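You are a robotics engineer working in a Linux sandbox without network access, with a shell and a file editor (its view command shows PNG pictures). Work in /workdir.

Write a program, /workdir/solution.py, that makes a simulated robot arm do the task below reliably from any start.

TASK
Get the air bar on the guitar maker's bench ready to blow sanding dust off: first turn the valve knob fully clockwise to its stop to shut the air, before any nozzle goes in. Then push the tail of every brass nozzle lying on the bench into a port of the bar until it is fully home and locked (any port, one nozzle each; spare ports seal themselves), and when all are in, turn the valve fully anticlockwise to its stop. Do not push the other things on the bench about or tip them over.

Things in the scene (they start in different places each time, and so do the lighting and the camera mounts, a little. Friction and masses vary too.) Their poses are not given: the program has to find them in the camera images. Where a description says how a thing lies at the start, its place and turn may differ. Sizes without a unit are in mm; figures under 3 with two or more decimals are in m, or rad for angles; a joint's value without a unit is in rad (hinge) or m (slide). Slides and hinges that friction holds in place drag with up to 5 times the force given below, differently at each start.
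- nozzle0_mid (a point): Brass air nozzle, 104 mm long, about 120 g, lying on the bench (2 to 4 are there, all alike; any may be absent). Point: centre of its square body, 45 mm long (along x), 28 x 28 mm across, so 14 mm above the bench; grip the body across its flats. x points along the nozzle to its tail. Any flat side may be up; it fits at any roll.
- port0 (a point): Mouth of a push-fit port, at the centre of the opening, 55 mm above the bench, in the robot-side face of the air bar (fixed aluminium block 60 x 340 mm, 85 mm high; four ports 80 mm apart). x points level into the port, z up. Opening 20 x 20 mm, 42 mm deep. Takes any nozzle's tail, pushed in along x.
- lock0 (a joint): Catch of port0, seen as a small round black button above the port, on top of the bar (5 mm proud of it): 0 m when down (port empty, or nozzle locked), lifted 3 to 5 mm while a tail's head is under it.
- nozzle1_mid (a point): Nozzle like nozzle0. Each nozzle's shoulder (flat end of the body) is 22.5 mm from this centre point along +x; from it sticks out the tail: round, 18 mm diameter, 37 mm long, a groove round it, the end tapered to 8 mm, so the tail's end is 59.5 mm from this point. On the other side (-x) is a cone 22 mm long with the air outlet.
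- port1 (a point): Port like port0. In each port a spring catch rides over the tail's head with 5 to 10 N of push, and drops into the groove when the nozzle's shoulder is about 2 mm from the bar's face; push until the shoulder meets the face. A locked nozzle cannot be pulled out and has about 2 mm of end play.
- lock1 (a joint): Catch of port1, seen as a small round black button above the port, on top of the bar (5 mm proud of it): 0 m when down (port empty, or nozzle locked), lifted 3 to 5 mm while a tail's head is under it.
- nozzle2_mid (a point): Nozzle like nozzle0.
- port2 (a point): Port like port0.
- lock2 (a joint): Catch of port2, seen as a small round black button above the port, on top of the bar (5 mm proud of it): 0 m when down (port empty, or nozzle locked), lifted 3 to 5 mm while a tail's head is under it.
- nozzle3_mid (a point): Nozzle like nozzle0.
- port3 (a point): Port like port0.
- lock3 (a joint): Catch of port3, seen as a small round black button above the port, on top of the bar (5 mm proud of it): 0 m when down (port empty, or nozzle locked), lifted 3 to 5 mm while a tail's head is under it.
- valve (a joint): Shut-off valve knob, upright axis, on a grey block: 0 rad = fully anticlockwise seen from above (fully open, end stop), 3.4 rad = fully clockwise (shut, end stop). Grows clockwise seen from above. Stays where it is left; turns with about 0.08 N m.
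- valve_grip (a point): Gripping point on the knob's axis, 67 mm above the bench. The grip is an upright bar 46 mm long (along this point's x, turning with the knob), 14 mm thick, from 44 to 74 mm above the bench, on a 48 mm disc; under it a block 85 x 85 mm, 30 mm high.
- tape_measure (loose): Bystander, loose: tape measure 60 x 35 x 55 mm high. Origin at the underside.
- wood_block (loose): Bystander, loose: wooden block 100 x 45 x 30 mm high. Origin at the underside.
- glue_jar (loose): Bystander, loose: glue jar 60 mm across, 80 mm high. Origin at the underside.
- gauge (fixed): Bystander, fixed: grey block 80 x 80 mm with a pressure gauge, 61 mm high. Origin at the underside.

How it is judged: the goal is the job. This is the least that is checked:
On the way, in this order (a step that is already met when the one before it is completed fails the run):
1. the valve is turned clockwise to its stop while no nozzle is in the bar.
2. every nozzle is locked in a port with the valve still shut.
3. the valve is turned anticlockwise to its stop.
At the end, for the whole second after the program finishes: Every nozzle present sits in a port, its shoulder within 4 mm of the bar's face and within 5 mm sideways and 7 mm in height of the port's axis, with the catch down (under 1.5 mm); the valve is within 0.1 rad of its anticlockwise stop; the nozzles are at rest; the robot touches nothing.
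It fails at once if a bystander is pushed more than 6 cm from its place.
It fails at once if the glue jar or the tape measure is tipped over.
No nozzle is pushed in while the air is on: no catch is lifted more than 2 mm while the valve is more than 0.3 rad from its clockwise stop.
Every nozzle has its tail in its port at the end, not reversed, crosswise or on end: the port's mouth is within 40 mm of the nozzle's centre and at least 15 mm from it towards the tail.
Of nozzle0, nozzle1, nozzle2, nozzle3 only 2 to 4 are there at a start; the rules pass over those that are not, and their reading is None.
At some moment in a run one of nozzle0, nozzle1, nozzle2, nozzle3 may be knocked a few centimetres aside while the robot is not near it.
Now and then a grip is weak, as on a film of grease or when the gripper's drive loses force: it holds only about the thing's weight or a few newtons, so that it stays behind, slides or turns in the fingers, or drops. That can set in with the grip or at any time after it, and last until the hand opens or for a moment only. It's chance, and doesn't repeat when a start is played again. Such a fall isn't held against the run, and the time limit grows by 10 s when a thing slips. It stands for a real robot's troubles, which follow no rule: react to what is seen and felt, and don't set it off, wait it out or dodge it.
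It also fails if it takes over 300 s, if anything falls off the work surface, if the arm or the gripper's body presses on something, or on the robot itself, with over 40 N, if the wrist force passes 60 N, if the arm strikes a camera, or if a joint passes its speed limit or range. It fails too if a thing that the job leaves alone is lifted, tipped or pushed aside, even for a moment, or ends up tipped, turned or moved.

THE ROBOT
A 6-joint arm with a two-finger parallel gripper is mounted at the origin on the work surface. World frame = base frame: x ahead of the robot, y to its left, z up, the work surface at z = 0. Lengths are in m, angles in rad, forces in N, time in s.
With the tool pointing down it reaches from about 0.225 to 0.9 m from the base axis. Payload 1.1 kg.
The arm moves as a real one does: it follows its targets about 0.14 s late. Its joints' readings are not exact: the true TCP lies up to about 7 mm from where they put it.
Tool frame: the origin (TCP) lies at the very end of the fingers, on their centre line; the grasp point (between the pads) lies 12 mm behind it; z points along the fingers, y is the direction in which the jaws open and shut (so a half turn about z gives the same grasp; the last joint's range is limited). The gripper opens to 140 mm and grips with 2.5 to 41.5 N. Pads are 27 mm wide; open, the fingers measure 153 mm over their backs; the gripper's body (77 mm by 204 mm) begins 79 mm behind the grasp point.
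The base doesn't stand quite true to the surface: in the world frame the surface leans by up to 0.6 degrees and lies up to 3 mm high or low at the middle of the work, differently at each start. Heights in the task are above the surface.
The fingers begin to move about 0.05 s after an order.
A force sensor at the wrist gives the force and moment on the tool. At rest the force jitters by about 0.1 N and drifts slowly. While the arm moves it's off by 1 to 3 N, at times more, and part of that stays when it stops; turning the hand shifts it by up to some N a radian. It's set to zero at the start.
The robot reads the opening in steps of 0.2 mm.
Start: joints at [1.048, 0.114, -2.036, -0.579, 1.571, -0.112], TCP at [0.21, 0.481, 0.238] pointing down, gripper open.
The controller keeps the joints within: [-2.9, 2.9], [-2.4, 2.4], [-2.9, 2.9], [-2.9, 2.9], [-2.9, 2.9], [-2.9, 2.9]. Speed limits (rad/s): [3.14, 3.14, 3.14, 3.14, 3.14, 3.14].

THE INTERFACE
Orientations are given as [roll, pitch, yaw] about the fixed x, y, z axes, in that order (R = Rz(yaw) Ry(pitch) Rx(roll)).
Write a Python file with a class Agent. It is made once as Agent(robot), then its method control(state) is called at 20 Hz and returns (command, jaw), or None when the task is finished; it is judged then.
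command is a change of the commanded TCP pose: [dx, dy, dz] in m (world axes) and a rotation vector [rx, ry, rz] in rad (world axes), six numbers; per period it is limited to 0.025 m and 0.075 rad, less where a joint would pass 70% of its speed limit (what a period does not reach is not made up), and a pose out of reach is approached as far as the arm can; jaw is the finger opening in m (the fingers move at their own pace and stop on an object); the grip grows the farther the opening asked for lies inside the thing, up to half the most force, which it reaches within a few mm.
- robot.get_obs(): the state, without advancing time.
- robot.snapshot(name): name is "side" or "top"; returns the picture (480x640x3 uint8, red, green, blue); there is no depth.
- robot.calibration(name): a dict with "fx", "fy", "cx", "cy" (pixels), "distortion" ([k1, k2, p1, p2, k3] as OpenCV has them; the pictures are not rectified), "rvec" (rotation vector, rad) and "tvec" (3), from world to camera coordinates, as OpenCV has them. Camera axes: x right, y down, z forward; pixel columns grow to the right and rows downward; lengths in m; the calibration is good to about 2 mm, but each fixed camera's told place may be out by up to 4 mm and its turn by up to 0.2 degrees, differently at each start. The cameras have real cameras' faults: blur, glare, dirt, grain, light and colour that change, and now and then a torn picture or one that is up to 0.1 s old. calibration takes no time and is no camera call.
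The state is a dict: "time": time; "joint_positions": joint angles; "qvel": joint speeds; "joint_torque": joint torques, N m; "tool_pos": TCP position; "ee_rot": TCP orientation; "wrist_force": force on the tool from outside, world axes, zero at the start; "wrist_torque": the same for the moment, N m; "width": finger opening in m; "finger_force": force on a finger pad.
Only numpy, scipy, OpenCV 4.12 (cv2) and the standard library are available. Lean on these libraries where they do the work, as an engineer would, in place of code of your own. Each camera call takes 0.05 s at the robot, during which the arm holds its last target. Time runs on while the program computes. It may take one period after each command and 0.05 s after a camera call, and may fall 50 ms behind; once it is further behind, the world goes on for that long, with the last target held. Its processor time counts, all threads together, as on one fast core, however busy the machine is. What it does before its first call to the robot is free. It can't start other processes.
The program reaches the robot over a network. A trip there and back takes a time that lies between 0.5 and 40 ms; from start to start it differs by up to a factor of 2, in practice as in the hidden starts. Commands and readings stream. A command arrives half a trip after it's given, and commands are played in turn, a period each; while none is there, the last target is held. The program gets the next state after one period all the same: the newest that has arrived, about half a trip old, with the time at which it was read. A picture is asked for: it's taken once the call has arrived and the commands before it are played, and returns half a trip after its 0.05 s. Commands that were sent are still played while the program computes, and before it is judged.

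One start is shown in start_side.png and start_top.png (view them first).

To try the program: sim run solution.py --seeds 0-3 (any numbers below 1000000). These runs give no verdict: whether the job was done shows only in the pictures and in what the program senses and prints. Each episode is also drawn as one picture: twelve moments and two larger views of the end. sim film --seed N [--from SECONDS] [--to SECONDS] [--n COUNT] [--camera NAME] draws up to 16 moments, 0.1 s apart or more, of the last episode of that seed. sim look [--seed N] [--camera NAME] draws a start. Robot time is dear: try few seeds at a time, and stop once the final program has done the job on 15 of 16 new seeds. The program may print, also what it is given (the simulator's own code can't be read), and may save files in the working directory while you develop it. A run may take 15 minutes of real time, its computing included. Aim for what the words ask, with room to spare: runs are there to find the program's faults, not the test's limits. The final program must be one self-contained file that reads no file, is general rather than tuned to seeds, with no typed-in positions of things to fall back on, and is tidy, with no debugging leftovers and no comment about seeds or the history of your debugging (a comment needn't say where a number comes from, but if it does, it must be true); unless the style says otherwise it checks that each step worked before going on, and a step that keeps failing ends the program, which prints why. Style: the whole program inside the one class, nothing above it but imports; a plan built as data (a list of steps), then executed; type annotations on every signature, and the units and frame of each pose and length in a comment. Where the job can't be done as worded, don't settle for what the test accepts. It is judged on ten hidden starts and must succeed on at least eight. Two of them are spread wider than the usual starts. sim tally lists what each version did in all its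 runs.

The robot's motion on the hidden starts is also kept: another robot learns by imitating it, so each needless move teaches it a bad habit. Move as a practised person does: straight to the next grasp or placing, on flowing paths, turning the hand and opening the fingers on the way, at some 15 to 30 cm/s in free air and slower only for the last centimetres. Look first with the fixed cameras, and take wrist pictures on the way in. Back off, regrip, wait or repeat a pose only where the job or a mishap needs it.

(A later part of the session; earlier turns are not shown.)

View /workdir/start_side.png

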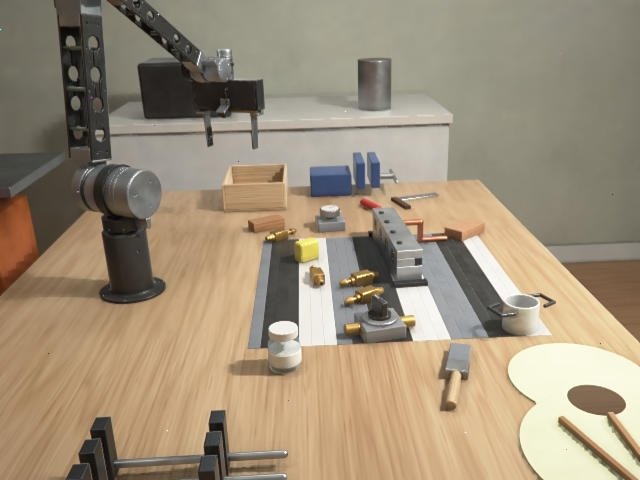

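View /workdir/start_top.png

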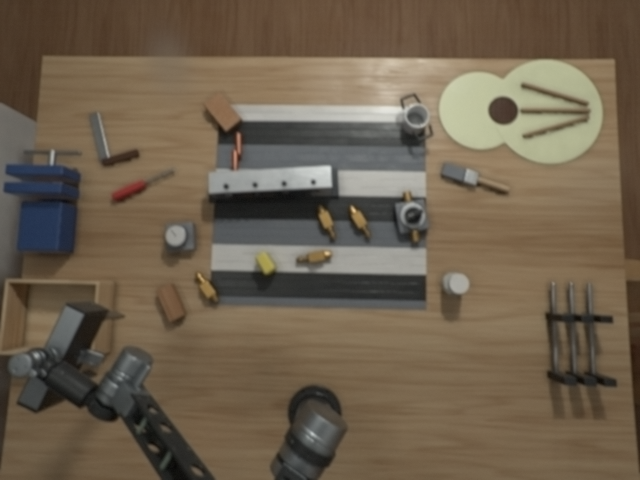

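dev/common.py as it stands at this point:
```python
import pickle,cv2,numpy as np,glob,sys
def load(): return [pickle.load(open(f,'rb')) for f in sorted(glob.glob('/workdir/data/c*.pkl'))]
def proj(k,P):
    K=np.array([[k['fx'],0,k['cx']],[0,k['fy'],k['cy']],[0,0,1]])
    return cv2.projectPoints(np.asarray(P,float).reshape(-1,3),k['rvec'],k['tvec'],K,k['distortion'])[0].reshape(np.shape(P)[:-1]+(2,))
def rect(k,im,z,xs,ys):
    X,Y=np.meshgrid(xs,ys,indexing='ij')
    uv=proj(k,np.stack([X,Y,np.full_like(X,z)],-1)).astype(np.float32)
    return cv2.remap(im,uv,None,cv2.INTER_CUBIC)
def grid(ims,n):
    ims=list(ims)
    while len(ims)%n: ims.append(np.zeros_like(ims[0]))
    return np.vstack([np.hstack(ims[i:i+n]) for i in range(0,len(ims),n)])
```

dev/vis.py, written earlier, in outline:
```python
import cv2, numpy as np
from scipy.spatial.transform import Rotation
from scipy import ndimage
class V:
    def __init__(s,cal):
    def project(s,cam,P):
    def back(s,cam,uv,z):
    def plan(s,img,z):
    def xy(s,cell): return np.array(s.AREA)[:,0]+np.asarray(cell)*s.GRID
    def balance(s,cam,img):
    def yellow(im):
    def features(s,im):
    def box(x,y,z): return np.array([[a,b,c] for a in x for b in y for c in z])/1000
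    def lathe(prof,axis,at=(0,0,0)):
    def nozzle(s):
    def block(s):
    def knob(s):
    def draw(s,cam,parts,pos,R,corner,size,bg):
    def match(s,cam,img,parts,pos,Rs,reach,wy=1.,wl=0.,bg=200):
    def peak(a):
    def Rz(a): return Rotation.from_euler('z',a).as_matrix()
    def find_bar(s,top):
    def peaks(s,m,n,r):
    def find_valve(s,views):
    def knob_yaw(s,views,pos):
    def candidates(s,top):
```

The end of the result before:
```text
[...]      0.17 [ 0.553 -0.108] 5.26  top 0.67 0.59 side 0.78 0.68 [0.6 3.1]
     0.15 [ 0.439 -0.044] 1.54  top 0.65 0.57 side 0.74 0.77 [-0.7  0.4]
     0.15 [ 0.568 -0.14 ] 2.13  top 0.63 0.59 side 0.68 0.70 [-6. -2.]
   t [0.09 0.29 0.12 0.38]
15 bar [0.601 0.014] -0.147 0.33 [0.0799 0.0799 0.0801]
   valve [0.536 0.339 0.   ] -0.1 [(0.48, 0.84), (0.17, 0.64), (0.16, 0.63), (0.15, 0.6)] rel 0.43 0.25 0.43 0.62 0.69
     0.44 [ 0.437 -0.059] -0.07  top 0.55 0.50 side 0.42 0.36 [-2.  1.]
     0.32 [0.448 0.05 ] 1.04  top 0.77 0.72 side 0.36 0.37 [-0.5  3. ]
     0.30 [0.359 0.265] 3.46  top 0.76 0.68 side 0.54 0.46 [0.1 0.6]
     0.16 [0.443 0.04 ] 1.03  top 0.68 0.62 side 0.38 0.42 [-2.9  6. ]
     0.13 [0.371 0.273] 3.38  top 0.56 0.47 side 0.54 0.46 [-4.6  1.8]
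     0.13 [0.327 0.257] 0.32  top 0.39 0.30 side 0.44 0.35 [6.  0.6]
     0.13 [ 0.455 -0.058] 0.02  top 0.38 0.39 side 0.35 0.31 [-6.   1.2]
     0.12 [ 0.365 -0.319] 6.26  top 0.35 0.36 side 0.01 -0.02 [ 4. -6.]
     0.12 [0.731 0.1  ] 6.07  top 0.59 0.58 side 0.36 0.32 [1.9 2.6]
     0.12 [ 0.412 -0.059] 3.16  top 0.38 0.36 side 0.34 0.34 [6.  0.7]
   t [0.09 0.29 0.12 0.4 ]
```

```bash
cd /workdir; cat > dev/t2.py <<'E'
from common import *
from vis import V
D=load();o=[]
for n,xy,yaw in[(0,(.589,.203),3),(10,(.518,-.111),-.1),(4,(.565,.002),6),(13,(.514,.114),6),(6,(.464,.017),5.5),(5,(.463,-.308),1.56),(8,(.379,.283),2.6),(9,(.469,-.301),4.15),(9,(.466,-.183),1.27),(2,(.541,-.075),1.9)]:
    d=D[n];v=V(d['cal']);vw={c:v.balance(c,np.mean(d[c],0)) for c in('top','side')}
    f=v.fit_nozzle(vw,np.array(xy),yaw)[0]
    row=[]
    for c in('top','side'):
        lo=(v.project(c,f[2])-[30,22]).round().astype(int)
        t=v.draw(c,v.nozzle(),f[2],v.Rz(f[3]),lo,(60,44),200)
        w=cv2.getRectSubPix(vw[c],(60,44),tuple(lo+[29.5,21.5]+(f[4] if c=='side' else 0)))
        row+=[w*1.2,t]
    o.append(cv2.resize(np.hstack(row).clip(0,255).astype(np.uint8)[...,::-1],None,fx=6,fy=6,interpolation=cv2.INTER_CUBIC))
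cv2.imwrite('pics/a.png',grid(o[:5],1));cv2.imwrite('pics/b.png',grid(o[5:],1))
E
python3 dev/t2.py
```

View /workdir/pics/a.png

View /workdir/pics/b.png

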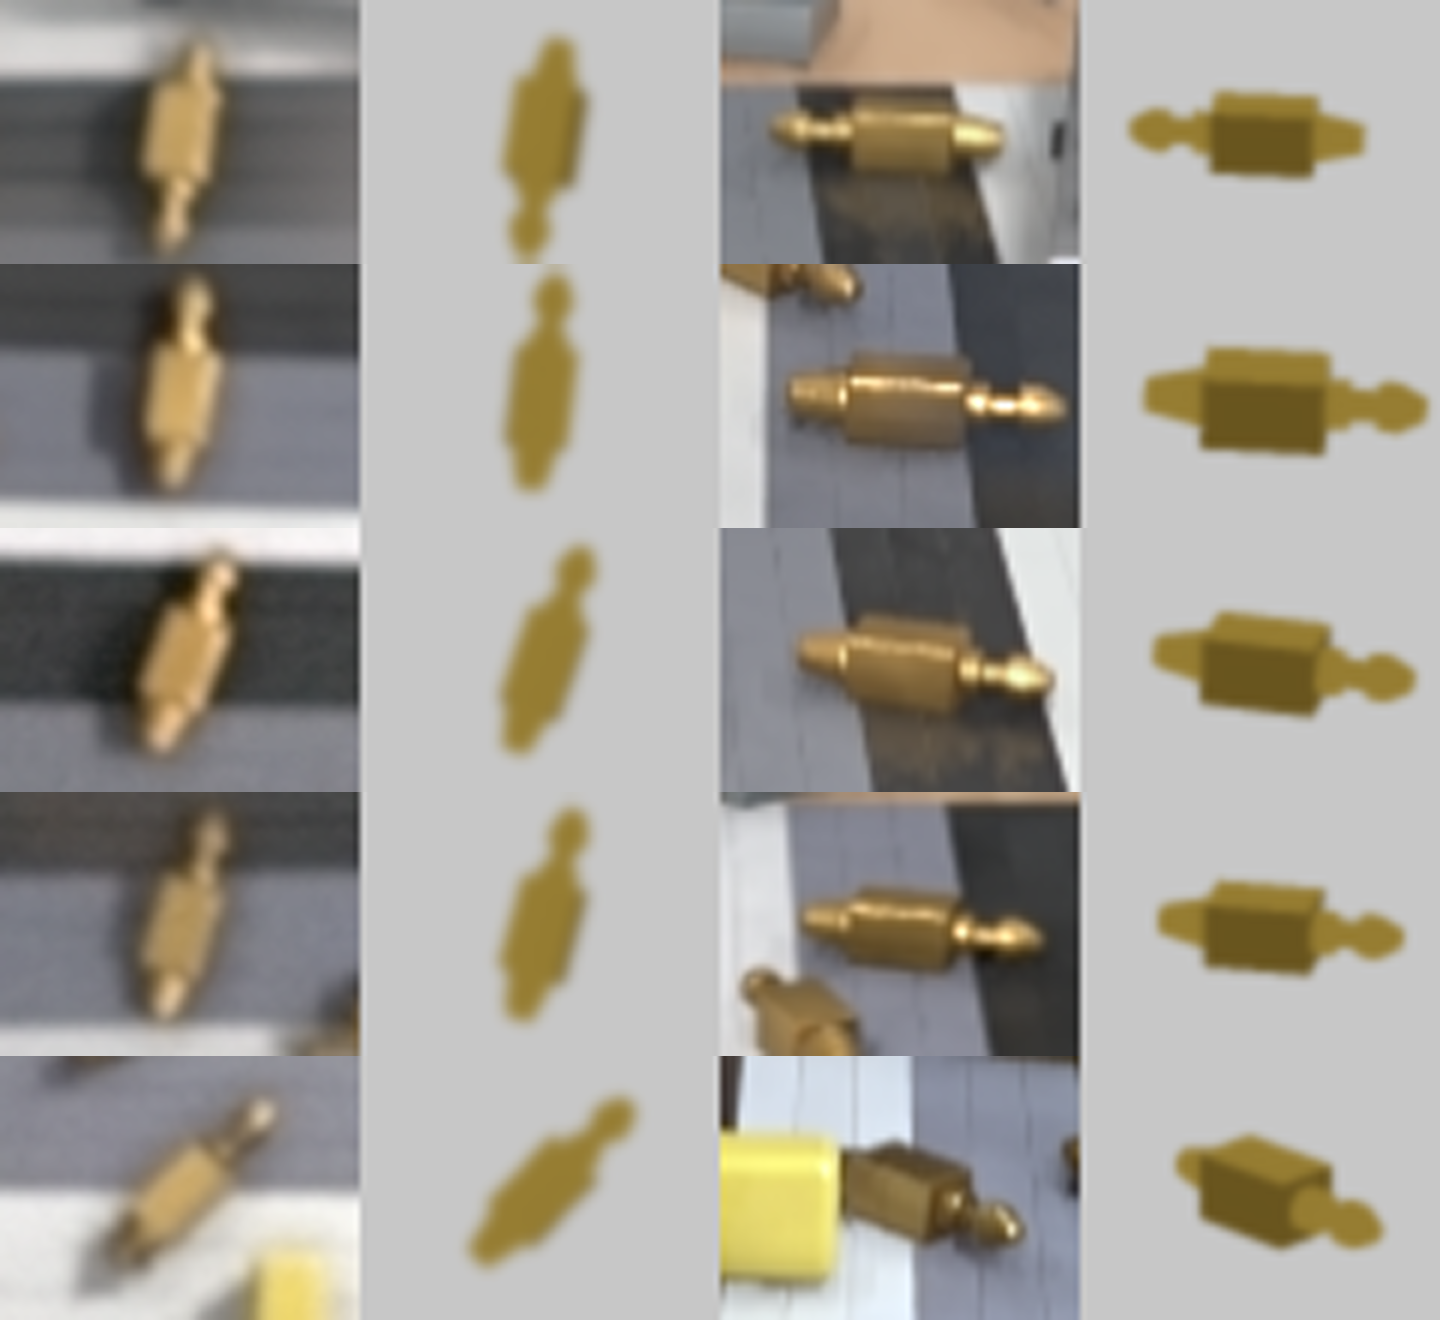

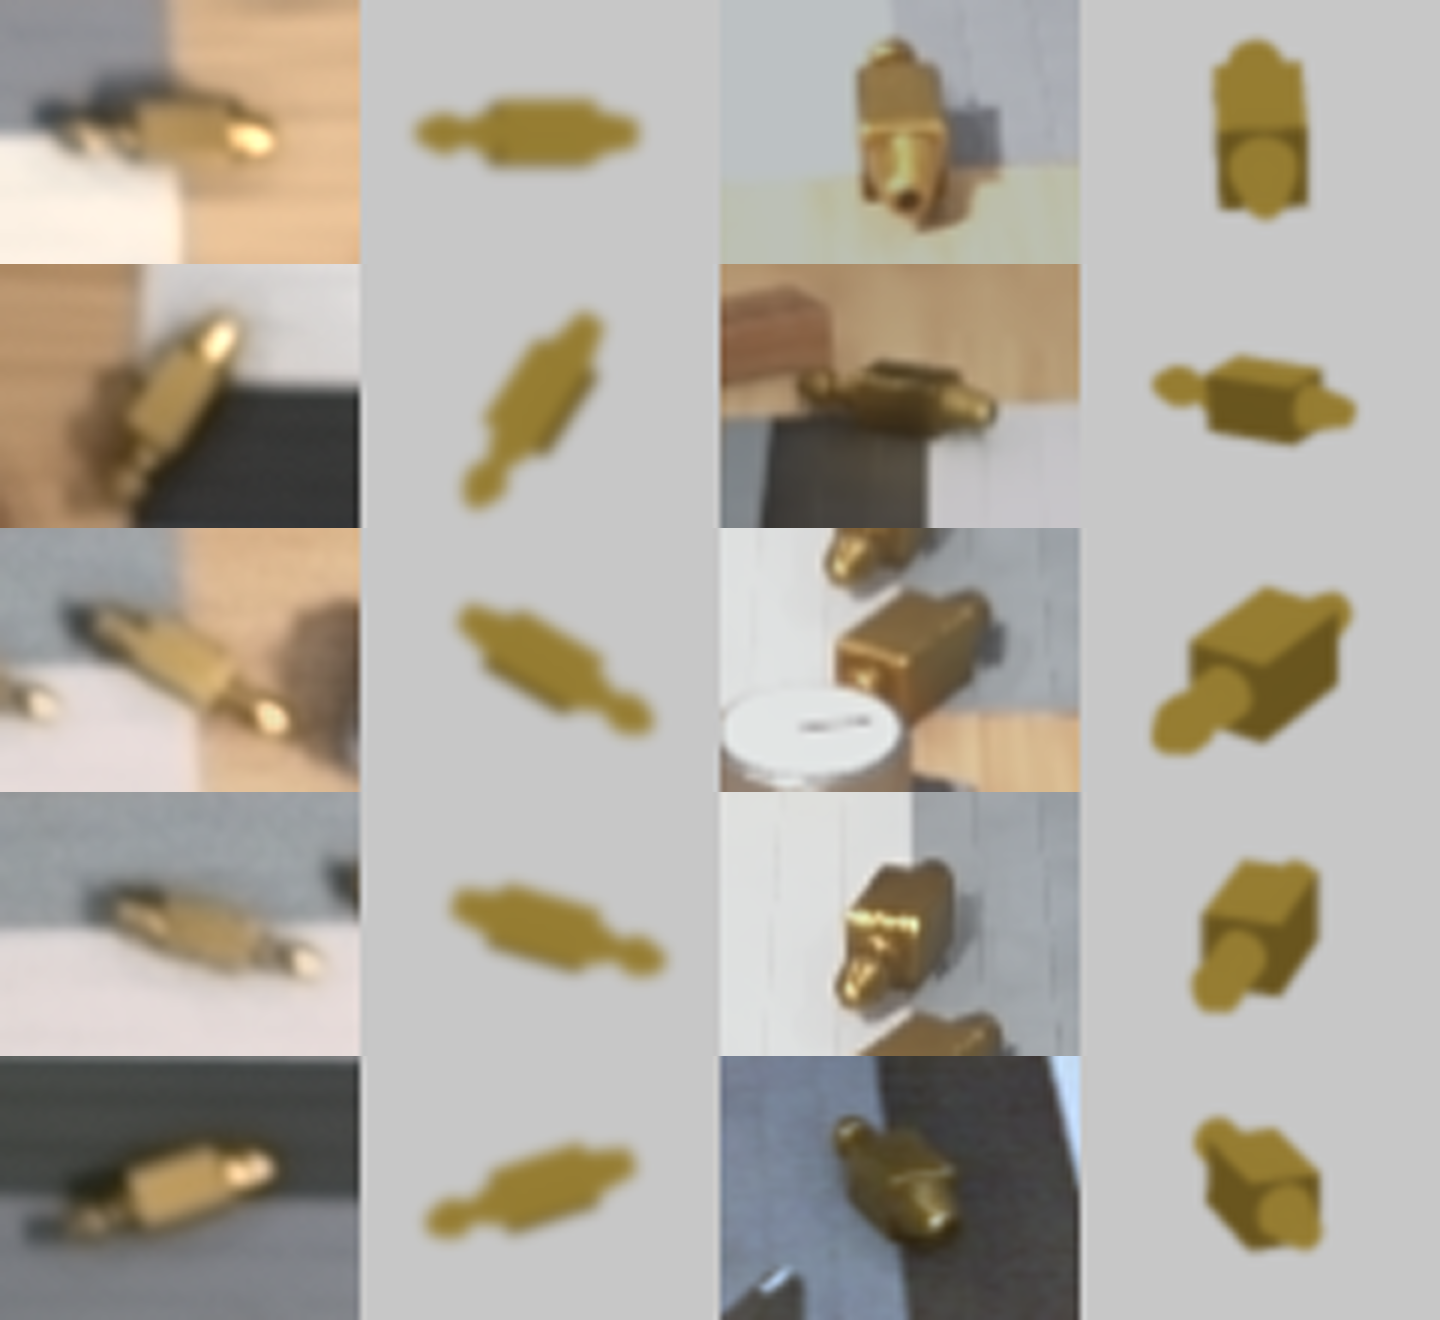

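```bash
cd /workdir; cat > dev/t3.py <<'E'
from common import *
from vis import V
cv2.setNumThreads(1)
D=load()
N={0:[(.589,.203,2.99),(.497,-.278,.92)],1:[(.547,-.009,2.89),(.512,-.132,.62),(.412,-.103,4.33),(.432,.13,4.68)],2:[(.541,-.075,1.91),(.569,.175,2.07),(.406,-.12,.38)],
3:[(.508,.082,.01),(.458,.224,2.41),(.416,-.177,3.97)],4:[(.532,-.21,4.43),(.565,.002,6),(.4,.227,1.84),(.415,-.171,5.37)],5:[(.525,.108,5.52),(.433,.256,3.18),(.463,-.308,1.56)],
6:[(.525,.223,6.06),(.571,.023,2.32),(.46,-.19,3.95),(.464,.017,5.53)],7:[(.45,-.031,1.21),(.422,.149,2.33)],8:[(.429,.013,2.06),(.379,.283,2.6)],9:[(.459,.159,3.53),(.466,-.183,1.27),(.469,-.301,4.15)],
10:[(.518,-.111,-.11),(.49,.166,4.34),(.464,.035,5.39)],11:[(.57,-.047,4.31),(.433,-.136,2.57)],12:[(.514,.173,.79),(.539,.023,5.34),(.559,-.157,4.11),(.468,-.023,2.3)],
13:[(.514,.114,6.03),(.506,-.169,1.3),(.469,.004,1.9),(.375,-.251,2.4)],14:[(.554,-.117,5.27),(.491,.144,3.39),(.439,-.019,4.66),(.353,-.271,2.97)],15:[(.448,.05,1.04),(.359,.265,3.46)]}
class W(V):
    P=dict(tau=.035,gb=.6,hat=0,round=(150,125,50),tb=1.2,wy=1,wm=0,sh=0,yw=1,ty=0,side=(105,85,30),sharp=0)
    def nozzle(s):
        B=(150,125,50);r=s.P['round'];h=s.P['sh']
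        L=lambda *p:[(s.lathe([(a,b-h) for a,b in p],0),r)]
        w=14-h
        return [L((-44.5,5.5),(-22.5,10.5)),[(s.box((-22.5+h,22.5-h),(-w,w),(-w,w)),s.P['side']),(s.box((-22.5+h,22.5-h),(-w,w),(w,)),B)],
                L((22.5,9),(30,9)),L((30,5.5),(42,5.5)),L((42,8),(44,9),(49,9),(59,4))]
    def features(s,im,tpl=False):
        P=s.P
        im=cv2.GaussianBlur(im,(0,0),P['gb'])
        y=s.yellow(im); l=np.log(im@np.float32([.3,.55,.15])+30)
        if P['sharp']: l=l+P['sharp']*(l-cv2.GaussianBlur(l,(0,0),1.5))
        if P['hat'] and not tpl:
            bg=cv2.morphologyEx(y,cv2.MORPH_OPEN,np.ones((21,21),np.uint8)); y=(y-bg)/np.maximum(1-bg/.5,.4)
        if P['ty'] and tpl: y=cv2.GaussianBlur(y,(0,0),P['ty'])
        e=np.zeros(y.shape+(2,),np.float32);m=0
        for c in (l,y*P['yw']):
            gx,gy=cv2.Sobel(c,-1,1,0,scale=1/8),cv2.Sobel(c,-1,0,1,scale=1/8)
            e+=np.dstack([gx*gx-gy*gy,2*gx*gy]);m=m+gx*gx+gy*gy
        return e/(m+P['tau']**2)[...,None],y,m/(m+P['tau']**2)
    def match(s,cam,img,parts,pos,Rs,reach,wy=1.,wl=0.,bg=200):
        P=s.P;s.BLUR={'top':P['tb'],'side':.7}
        pts=np.vstack([p for part in parts for p,_ in part])
        uv=s.project(cam,np.vstack([pts@R.T for R in Rs])+pos)
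        lo=np.floor(uv.min(0)).astype(int)-5; size=np.ceil(uv.max(0)).astype(int)+6-lo
        win=cv2.getRectSubPix(img,tuple(size+2*reach),tuple(lo+(size-1)/2))
        E,Y,M=s.features(win)
        out=[]
        for R in Rs:
            t=s.draw(cam,parts,pos,R,lo,size,bg)
            e,y,m=s.features(t,True)
            sc=cv2.matchTemplate(E,e,cv2.TM_CCORR)/(e*e).sum()
            sc+=P['wy']*cv2.matchTemplate(Y,y,cv2.TM_CCOEFF_NORMED)
            if P['wm']:
                flat=np.float32(y>.2)*(1-m)**2
                sc+=P['wm']*cv2.matchTemplate(1-M,flat/flat.sum(),cv2.TM_CCORR)
            out.append(sc/(1+P['wy']+P['wm']))
        return np.array(out)
VW=[]
for n in N:
  for k in (0,2):
    v=W(D[n]['cal']);VW.append((n,v,{c:v.balance(c,D[n][c][k]) for c in('top','side')}))
def ev(**kw):
    old=dict(W.P);W.P.update(kw);o=[]
    for n,v,vw in VW:
        for x,y,a in N[n]:
            f=v.fit_nozzle(vw,np.array([x,y]),a)
            f.sort(key=lambda r:-np.cos(r[3]-a))
            o.append([f[0][0],f[0][0]-f[1][0],f[0][1]-f[1][1]])
    o=np.array(o);W.P=old
    c=o[:,1]+.5*o[:,2]
    print(kw,'min score %.2f | top m %.3f sd %.3f z %.2f min %.3f | side z %.2f min %.3f| both z %.2f min %.3f'%(o[:,0].min(),o[:,1].mean(),o[:,1].std(),o[:,1].mean()/o[:,1].std(),o[:,1].min(),o[:,2].mean()/o[:,2].std(),o[:,2].min(),c.mean()/c.std(),c.min()),flush=True)
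if __name__=='__main__':
    from multiprocessing import Pool
    def f(k): ev(**k)
    Pool(4).map(f,eval(sys.argv[1]),1)
E
OMP_NUM_THREADS=1 python3 dev/t3.py "[{},dict(hat=1),dict(sh=.6),dict(wm=.5),dict(wm=1),dict(round=(105,85,30)),dict(round=(220,185,80)),dict(tau=.02),dict(tau=.06),dict(wy=.3),dict(wy=3),dict(ty=1.2),dict(tb=.8),dict(yw=0),dict(yw=2),dict(sharp=1.5),dict(gb=.3),dict(side=(150,125,50))]"
```

```text
{'sh': 0.6} min score 0.51 | top m 0.073 sd 0.035 z 2.07 min -0.001 | side z 1.42 min -0.031| both z 2.09 min -0.014
{} min score 0.51 | top m 0.073 sd 0.036 z 2.01 min -0.006 | side z 1.34 min -0.022| both z 2.04 min -0.013
{'hat': 1} min score 0.56 | top m 0.073 sd 0.036 z 2.04 min -0.006 | side z 1.38 min -0.028| both z 2.14 min -0.017
{'wm': 0.5} min score 0.53 | top m 0.068 sd 0.028 z 2.38 min 0.013 | side z 1.40 min -0.023| both z 2.32 min 0.010
{'round': (220, 185, 80)} min score 0.52 | top m 0.083 sd 0.038 z 2.19 min 0.009 | side z 1.28 min -0.030| both z 2.18 min -0.006
{'round': (105, 85, 30)} min score 0.50 | top m 0.069 sd 0.033 z 2.08 min -0.001 | side z 1.40 min -0.029| both z 2.19 min -0.009
{'wm': 1} min score 0.55 | top m 0.062 sd 0.023 z 2.62 min 0.009 | side z 1.43 min -0.029| both z 2.52 min 0.018
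{'tau': 0.02} min score 0.54 | top m 0.070 sd 0.035 z 2.01 min -0.010 | side z 1.28 min -0.024| both z 2.00 min -0.019
{'tau': 0.06} min score 0.48 | top m 0.075 sd 0.039 z 1.93 min -0.004 | side z 1.43 min -0.027| both z 2.03 min -0.017
{'wy': 0.3} min score 0.45 | top m 0.096 sd 0.053 z 1.82 min 0.005 | side z 1.35 min -0.042| both z 1.96 min -0.016
{'wy': 3} min score 0.57 | top m 0.048 sd 0.022 z 2.21 min -0.017 | side z 1.31 min -0.036| both z 2.20 min -0.013
{'ty': 1.2} min score 0.52 | top m 0.069 sd 0.035 z 1.94 min -0.010 | side z 1.27 min -0.032| both z 1.95 min -0.014
{'tb': 0.8} min score 0.51 | top m 0.079 sd 0.037 z 2.11 min 0.004 | side z 1.34 min -0.030| both z 2.11 min -0.011
{'yw': 0} min score 0.47 | top m 0.069 sd 0.044 z 1.57 min -0.028 | side z 1.23 min -0.038| both z 1.75 min -0.013
{'yw': 2} min score 0.56 | top m 0.074 sd 0.031 z 2.34 min -0.017 | side z 1.42 min -0.027| both z 2.31 min -0.026
{'sharp': 1.5} min score 0.53 | top m 0.080 sd 0.036 z 2.19 min -0.015 | side z 1.37 min -0.034| both z 2.15 min -0.026
{'gb': 0.3} min score 0.52 | top m 0.076 sd 0.036 z 2.13 min -0.005 | side z 1.38 min -0.022| both z 2.13 min -0.015
{'side': (150, 125, 50)} min score 0.51 | top m 0.072 sd 0.036 z 2.00 min -0.006 | side z 1.41 min -0.028| both z 2.10 min -0.016
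```

```bash
cd /workdir; OMP_NUM_THREADS=1 python3 dev/t3.py "[dict(dict(hat=1,sh=.6,wm=1,round=(220,185,80),tb=.8,yw=2,gb=.4),**k) for k in [{},dict(wm=2),dict(wm=3),dict(wm=2,round=(105,85,30)),dict(wm=2,round=(150,125,50)),dict(wm=2,sharp=1.5),dict(wm=2,tau=.06),dict(wm=2,tau=.025),dict(wm=2,wy=2),dict(wm=2,yw=1),dict(wm=2,yw=3),dict(wm=2,gb=.7),dict(wm=2,sh=1.2),dict(wm=2,sh=0),dict(wm=2,tb=1.2),dict(wm=2,wy=.5)]]"
```

```bash
cd /workdir; cat > dev/probe.py <<'E'
import numpy as np, pickle, sys
sys.path.insert(0,'/workdir/dev')
from scipy.spatial.transform import Rotation as Rot
class Agent:
    def __init__(s, robot):
        s.r=robot; s.s=robot.get_obs(); s.p=s.s['tool_pos'].copy(); s.R=Rot.from_euler('xyz',s.s['ee_rot']); s.yaw=s.s['ee_rot'][2]; s.jaw=.05
        s.log=[];s.pics=[];s.tag='';s.g=s.run()
    def control(s,st):
        s.s=st
        try: p,yaw=next(s.g)
        except StopIteration:
            pickle.dump((s.log,s.pics,{c:s.r.calibration(c) for c in('top','side')}),open('/workdir/dev/probe.pkl','wb'));return None
        R=Rot.from_euler('xyz',[np.pi,0,yaw]);c=np.r_[p-s.p,(R*s.R.inv()).as_rotvec()];s.p=p;s.R=R;s.yaw=yaw
        s.log.append(dict(st,cmd=p,cyaw=yaw,tag=s.tag,jaw=s.jaw));return c,s.jaw
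    def mv(s,p,yaw,T,w=0):
        a,y=s.p.copy(),s.yaw;n=int(T*20)
        for i in range(1,n+1):
            u=(1-np.cos(np.pi*i/n))/2;yield a+(np.array(p)-a)*u,y+(yaw-y)*u
        for i in range(w): yield s.p,s.yaw
    def pic(s): s.pics.append((s.s,s.r.snapshot('top'),s.r.snapshot('side')))
    def run(s):
        v=np.array([.498,-.374]);ky=-.03+np.pi/2-.35
        s.tag='go';yield from s.mv([.49,.1,.2],.6,2);s.pic()
        yield from s.mv([*v,.11],ky,2.5,4);s.pic()
        s.tag='down';yield from s.mv([*v,.052],ky,.8,8)
        s.tag='grip';s.jaw=0.0;yield from s.mv(s.p,ky,1);s.pic()
        s.tag='stiff'
        for d in([.002,0,0],[-.002,0,0],[0,0,0]): yield from s.mv(np.r_[v,.052]+d,ky,.3,5)
        s.tag='turn'
        for i in range(110):
            f=s.s['wrist_force']
            if abs(s.s['wrist_torque'][2])>.7 or s.s['width']>.02: break
            yield s.p+np.r_[f[:2],0]*4e-5,s.yaw-.04
        s.tag='hold';yield from s.mv(s.p,s.yaw,.5)
        s.tag='open';s.jaw=.05;yield from s.mv(s.p,s.yaw,.8)
        s.tag='up';yield from s.mv(s.p+[0,0,.07],s.yaw,.6)
        n=np.array([.518,-.111])
        s.tag='ton';yield from s.mv([*n,.08],-.11+.28,2,2);s.pic()
        s.tag='down';yield from s.mv([*n,.008],s.yaw,1,4)
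        s.tag='grip';s.jaw=0;yield from s.mv(s.p,s.yaw,1);s.pic()
        a=-.117;ax=np.array([np.cos(a),np.sin(a),0]);la=np.array([-np.sin(a),np.cos(a),0])
        port=np.array([.686,-.071,.049])-ax*.02+la*.12
        s.tag='up';yield from s.mv([*n,.05],s.yaw,.6)
        s.tag='carry';yield from s.mv(port-ax*.08,a,1.2,6);s.pic()
        s.tag='push';f0=s.s['wrist_force'].copy()
        for i in range(90):
            f=s.s['wrist_force']-f0
            if -f@ax>22: break
            yield s.p+ax*.001+(f-ax*(f@ax))*3e-5,s.yaw
        s.tag='hold';yield from s.mv(s.p,s.yaw,.5);s.pic()
        s.tag='open';s.jaw=.05;yield from s.mv(s.p,s.yaw,.6)
        yield from s.mv(s.p+[0,0,.08],s.yaw,.7,3);s.pic()
E
sim run dev/probe.py --seeds 10; cat > dev/pl.py <<'E'
import pickle,numpy as np,cv2
np.set_printoptions(precision=2,suppress=True,linewidth=200)
L,P,cal=pickle.load(open('dev/probe.pkl','rb'))
for i,l in enumerate(L):
    if l['tag'] in('go','ton') and i%6 or l['tag'] in('down','up','carry','open') and i%3: continue
    print('%.2f %s'%(l['time'],l['tag']),(l['tool_pos']*1e3).round(1),((l['cmd']-l['tool_pos'])*1e3).round(1),'%.2f %.2f'%(l['cyaw'],l['joint_positions'][5]),l['wrist_force'].round(1),l['wrist_torque'],'%.1f %.0f'%(l['width']*1e3,l['finger_force']))
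cv2.imwrite('pics/a.png',np.vstack([np.hstack([p[k][100:400,140:540,::-1] for p in P[j:j+4]]) for j in(0,4) for k in(1,2)]))
E
python3 dev/pl.py > dev/pl.txt; head -c 29000 dev/pl.txt
```

```text
{'hat': 1, 'sh': 0.6, 'wm': 2, 'round': (105, 85, 30), 'tb': 0.8, 'yw': 2, 'gb': 0.4} min score 0.55 | top m 0.056 sd 0.017 z 3.28 min -0.002 | side z 1.63 min -0.030| both z 3.05 min -0.017
{'hat': 1, 'sh': 0.6, 'wm': 1, 'round': (220, 185, 80), 'tb': 0.8, 'yw': 2, 'gb': 0.4} min score 0.58 | top m 0.075 sd 0.023 z 3.20 min -0.003 | side z 1.63 min -0.036| both z 2.98 min -0.021
{'hat': 1, 'sh': 0.6, 'wm': 3, 'round': (220, 185, 80), 'tb': 0.8, 'yw': 2, 'gb': 0.4} min score 0.53 | top m 0.047 sd 0.014 z 3.29 min 0.001 | side z 1.30 min -0.030| both z 2.78 min -0.006
{'hat': 1, 'sh': 0.6, 'wm': 2, 'round': (220, 185, 80), 'tb': 0.8, 'yw': 2, 'gb': 0.4} min score 0.55 | top m 0.058 sd 0.018 z 3.27 min -0.000 | side z 1.71 min -0.024| both z 3.06 min -0.012
{'hat': 1, 'sh': 0.6, 'wm': 2, 'round': (150, 125, 50), 'tb': 0.8, 'yw': 2, 'gb': 0.4} min score 0.52 | top m 0.055 sd 0.017 z 3.22 min -0.002 | side z 1.70 min -0.023| both z 3.13 min -0.013
{'hat': 1, 'sh': 0.6, 'wm': 2, 'round': (220, 185, 80), 'tb': 0.8, 'yw': 2, 'gb': 0.4, 'tau': 0.025} min score 0.51 | top m 0.058 sd 0.018 z 3.23 min -0.005 | side z 1.63 min -0.026| both z 3.00 min -0.018
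{'hat': 1, 'sh': 0.6, 'wm': 2, 'round': (220, 185, 80), 'tb': 0.8, 'yw': 2, 'gb': 0.4, 'sharp': 1.5} min score 0.52 | top m 0.055 sd 0.018 z 3.12 min -0.009 | side z 1.40 min -0.044| both z 2.89 min -0.011
{'hat': 1, 'sh': 0.6, 'wm': 2, 'round': (220, 185, 80), 'tb': 0.8, 'yw': 2, 'gb': 0.4, 'tau': 0.06} min score 0.61 | top m 0.055 sd 0.017 z 3.22 min 0.006 | side z 1.66 min -0.026| both z 2.98 min -0.007
{'hat': 1, 'sh': 0.6, 'wm': 2, 'round': (220, 185, 80), 'tb': 0.8, 'yw': 2, 'gb': 0.4, 'wy': 2} min score 0.56 | top m 0.055 sd 0.018 z 3.06 min -0.008 | side z 1.70 min -0.019| both z 3.02 min -0.017
{'hat': 1, 'sh': 0.6, 'wm': 2, 'round': (220, 185, 80), 'tb': 0.8, 'yw': 1, 'gb': 0.4} min score 0.58 | top m 0.054 sd 0.018 z 2.99 min 0.002 | side z 1.68 min -0.015| both z 2.88 min 0.006
{'hat': 1, 'sh': 0.6, 'wm': 2, 'round': (220, 185, 80), 'tb': 0.8, 'yw': 3, 'gb': 0.4} min score 0.52 | top m 0.058 sd 0.019 z 3.14 min -0.019 | side z 1.70 min -0.029| both z 2.99 min -0.033
{'hat': 1, 'sh': 0.6, 'wm': 2, 'round': (220, 185, 80), 'tb': 0.8, 'yw': 2, 'gb': 0.7} min score 0.58 | top m 0.057 sd 0.018 z 3.19 min 0.002 | side z 1.62 min -0.033| both z 2.96 min -0.008
{'hat': 1, 'sh': 1.2, 'wm': 2, 'round': (220, 185, 80), 'tb': 0.8, 'yw': 2, 'gb': 0.4} min score 0.57 | top m 0.057 sd 0.017 z 3.30 min -0.006 | side z 1.67 min -0.033| both z 3.07 min -0.017
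{'hat': 1, 'sh': 0.6, 'wm': 2, 'round': (220, 185, 80), 'tb': 1.2, 'yw': 2, 'gb': 0.4} min score 0.60 | top m 0.056 sd 0.018 z 3.17 min -0.007 | side z 1.70 min -0.017| both z 3.00 min -0.015
{'hat': 1, 'sh': 0, 'wm': 2, 'round': (220, 185, 80), 'tb': 0.8, 'yw': 2, 'gb': 0.4} min score 0.53 | top m 0.059 sd 0.019 z 3.10 min -0.002 | side z 1.46 min -0.028| both z 2.93 min -0.007
{'hat': 1, 'sh': 0.6, 'wm': 2, 'round': (220, 185, 80), 'tb': 0.8, 'yw': 2, 'gb': 0.4, 'wy': 0.5} min score 0.54 | top m 0.060 sd 0.018 z 3.27 min 0.005 | side z 1.34 min -0.044| both z 2.78 min -0.007
```

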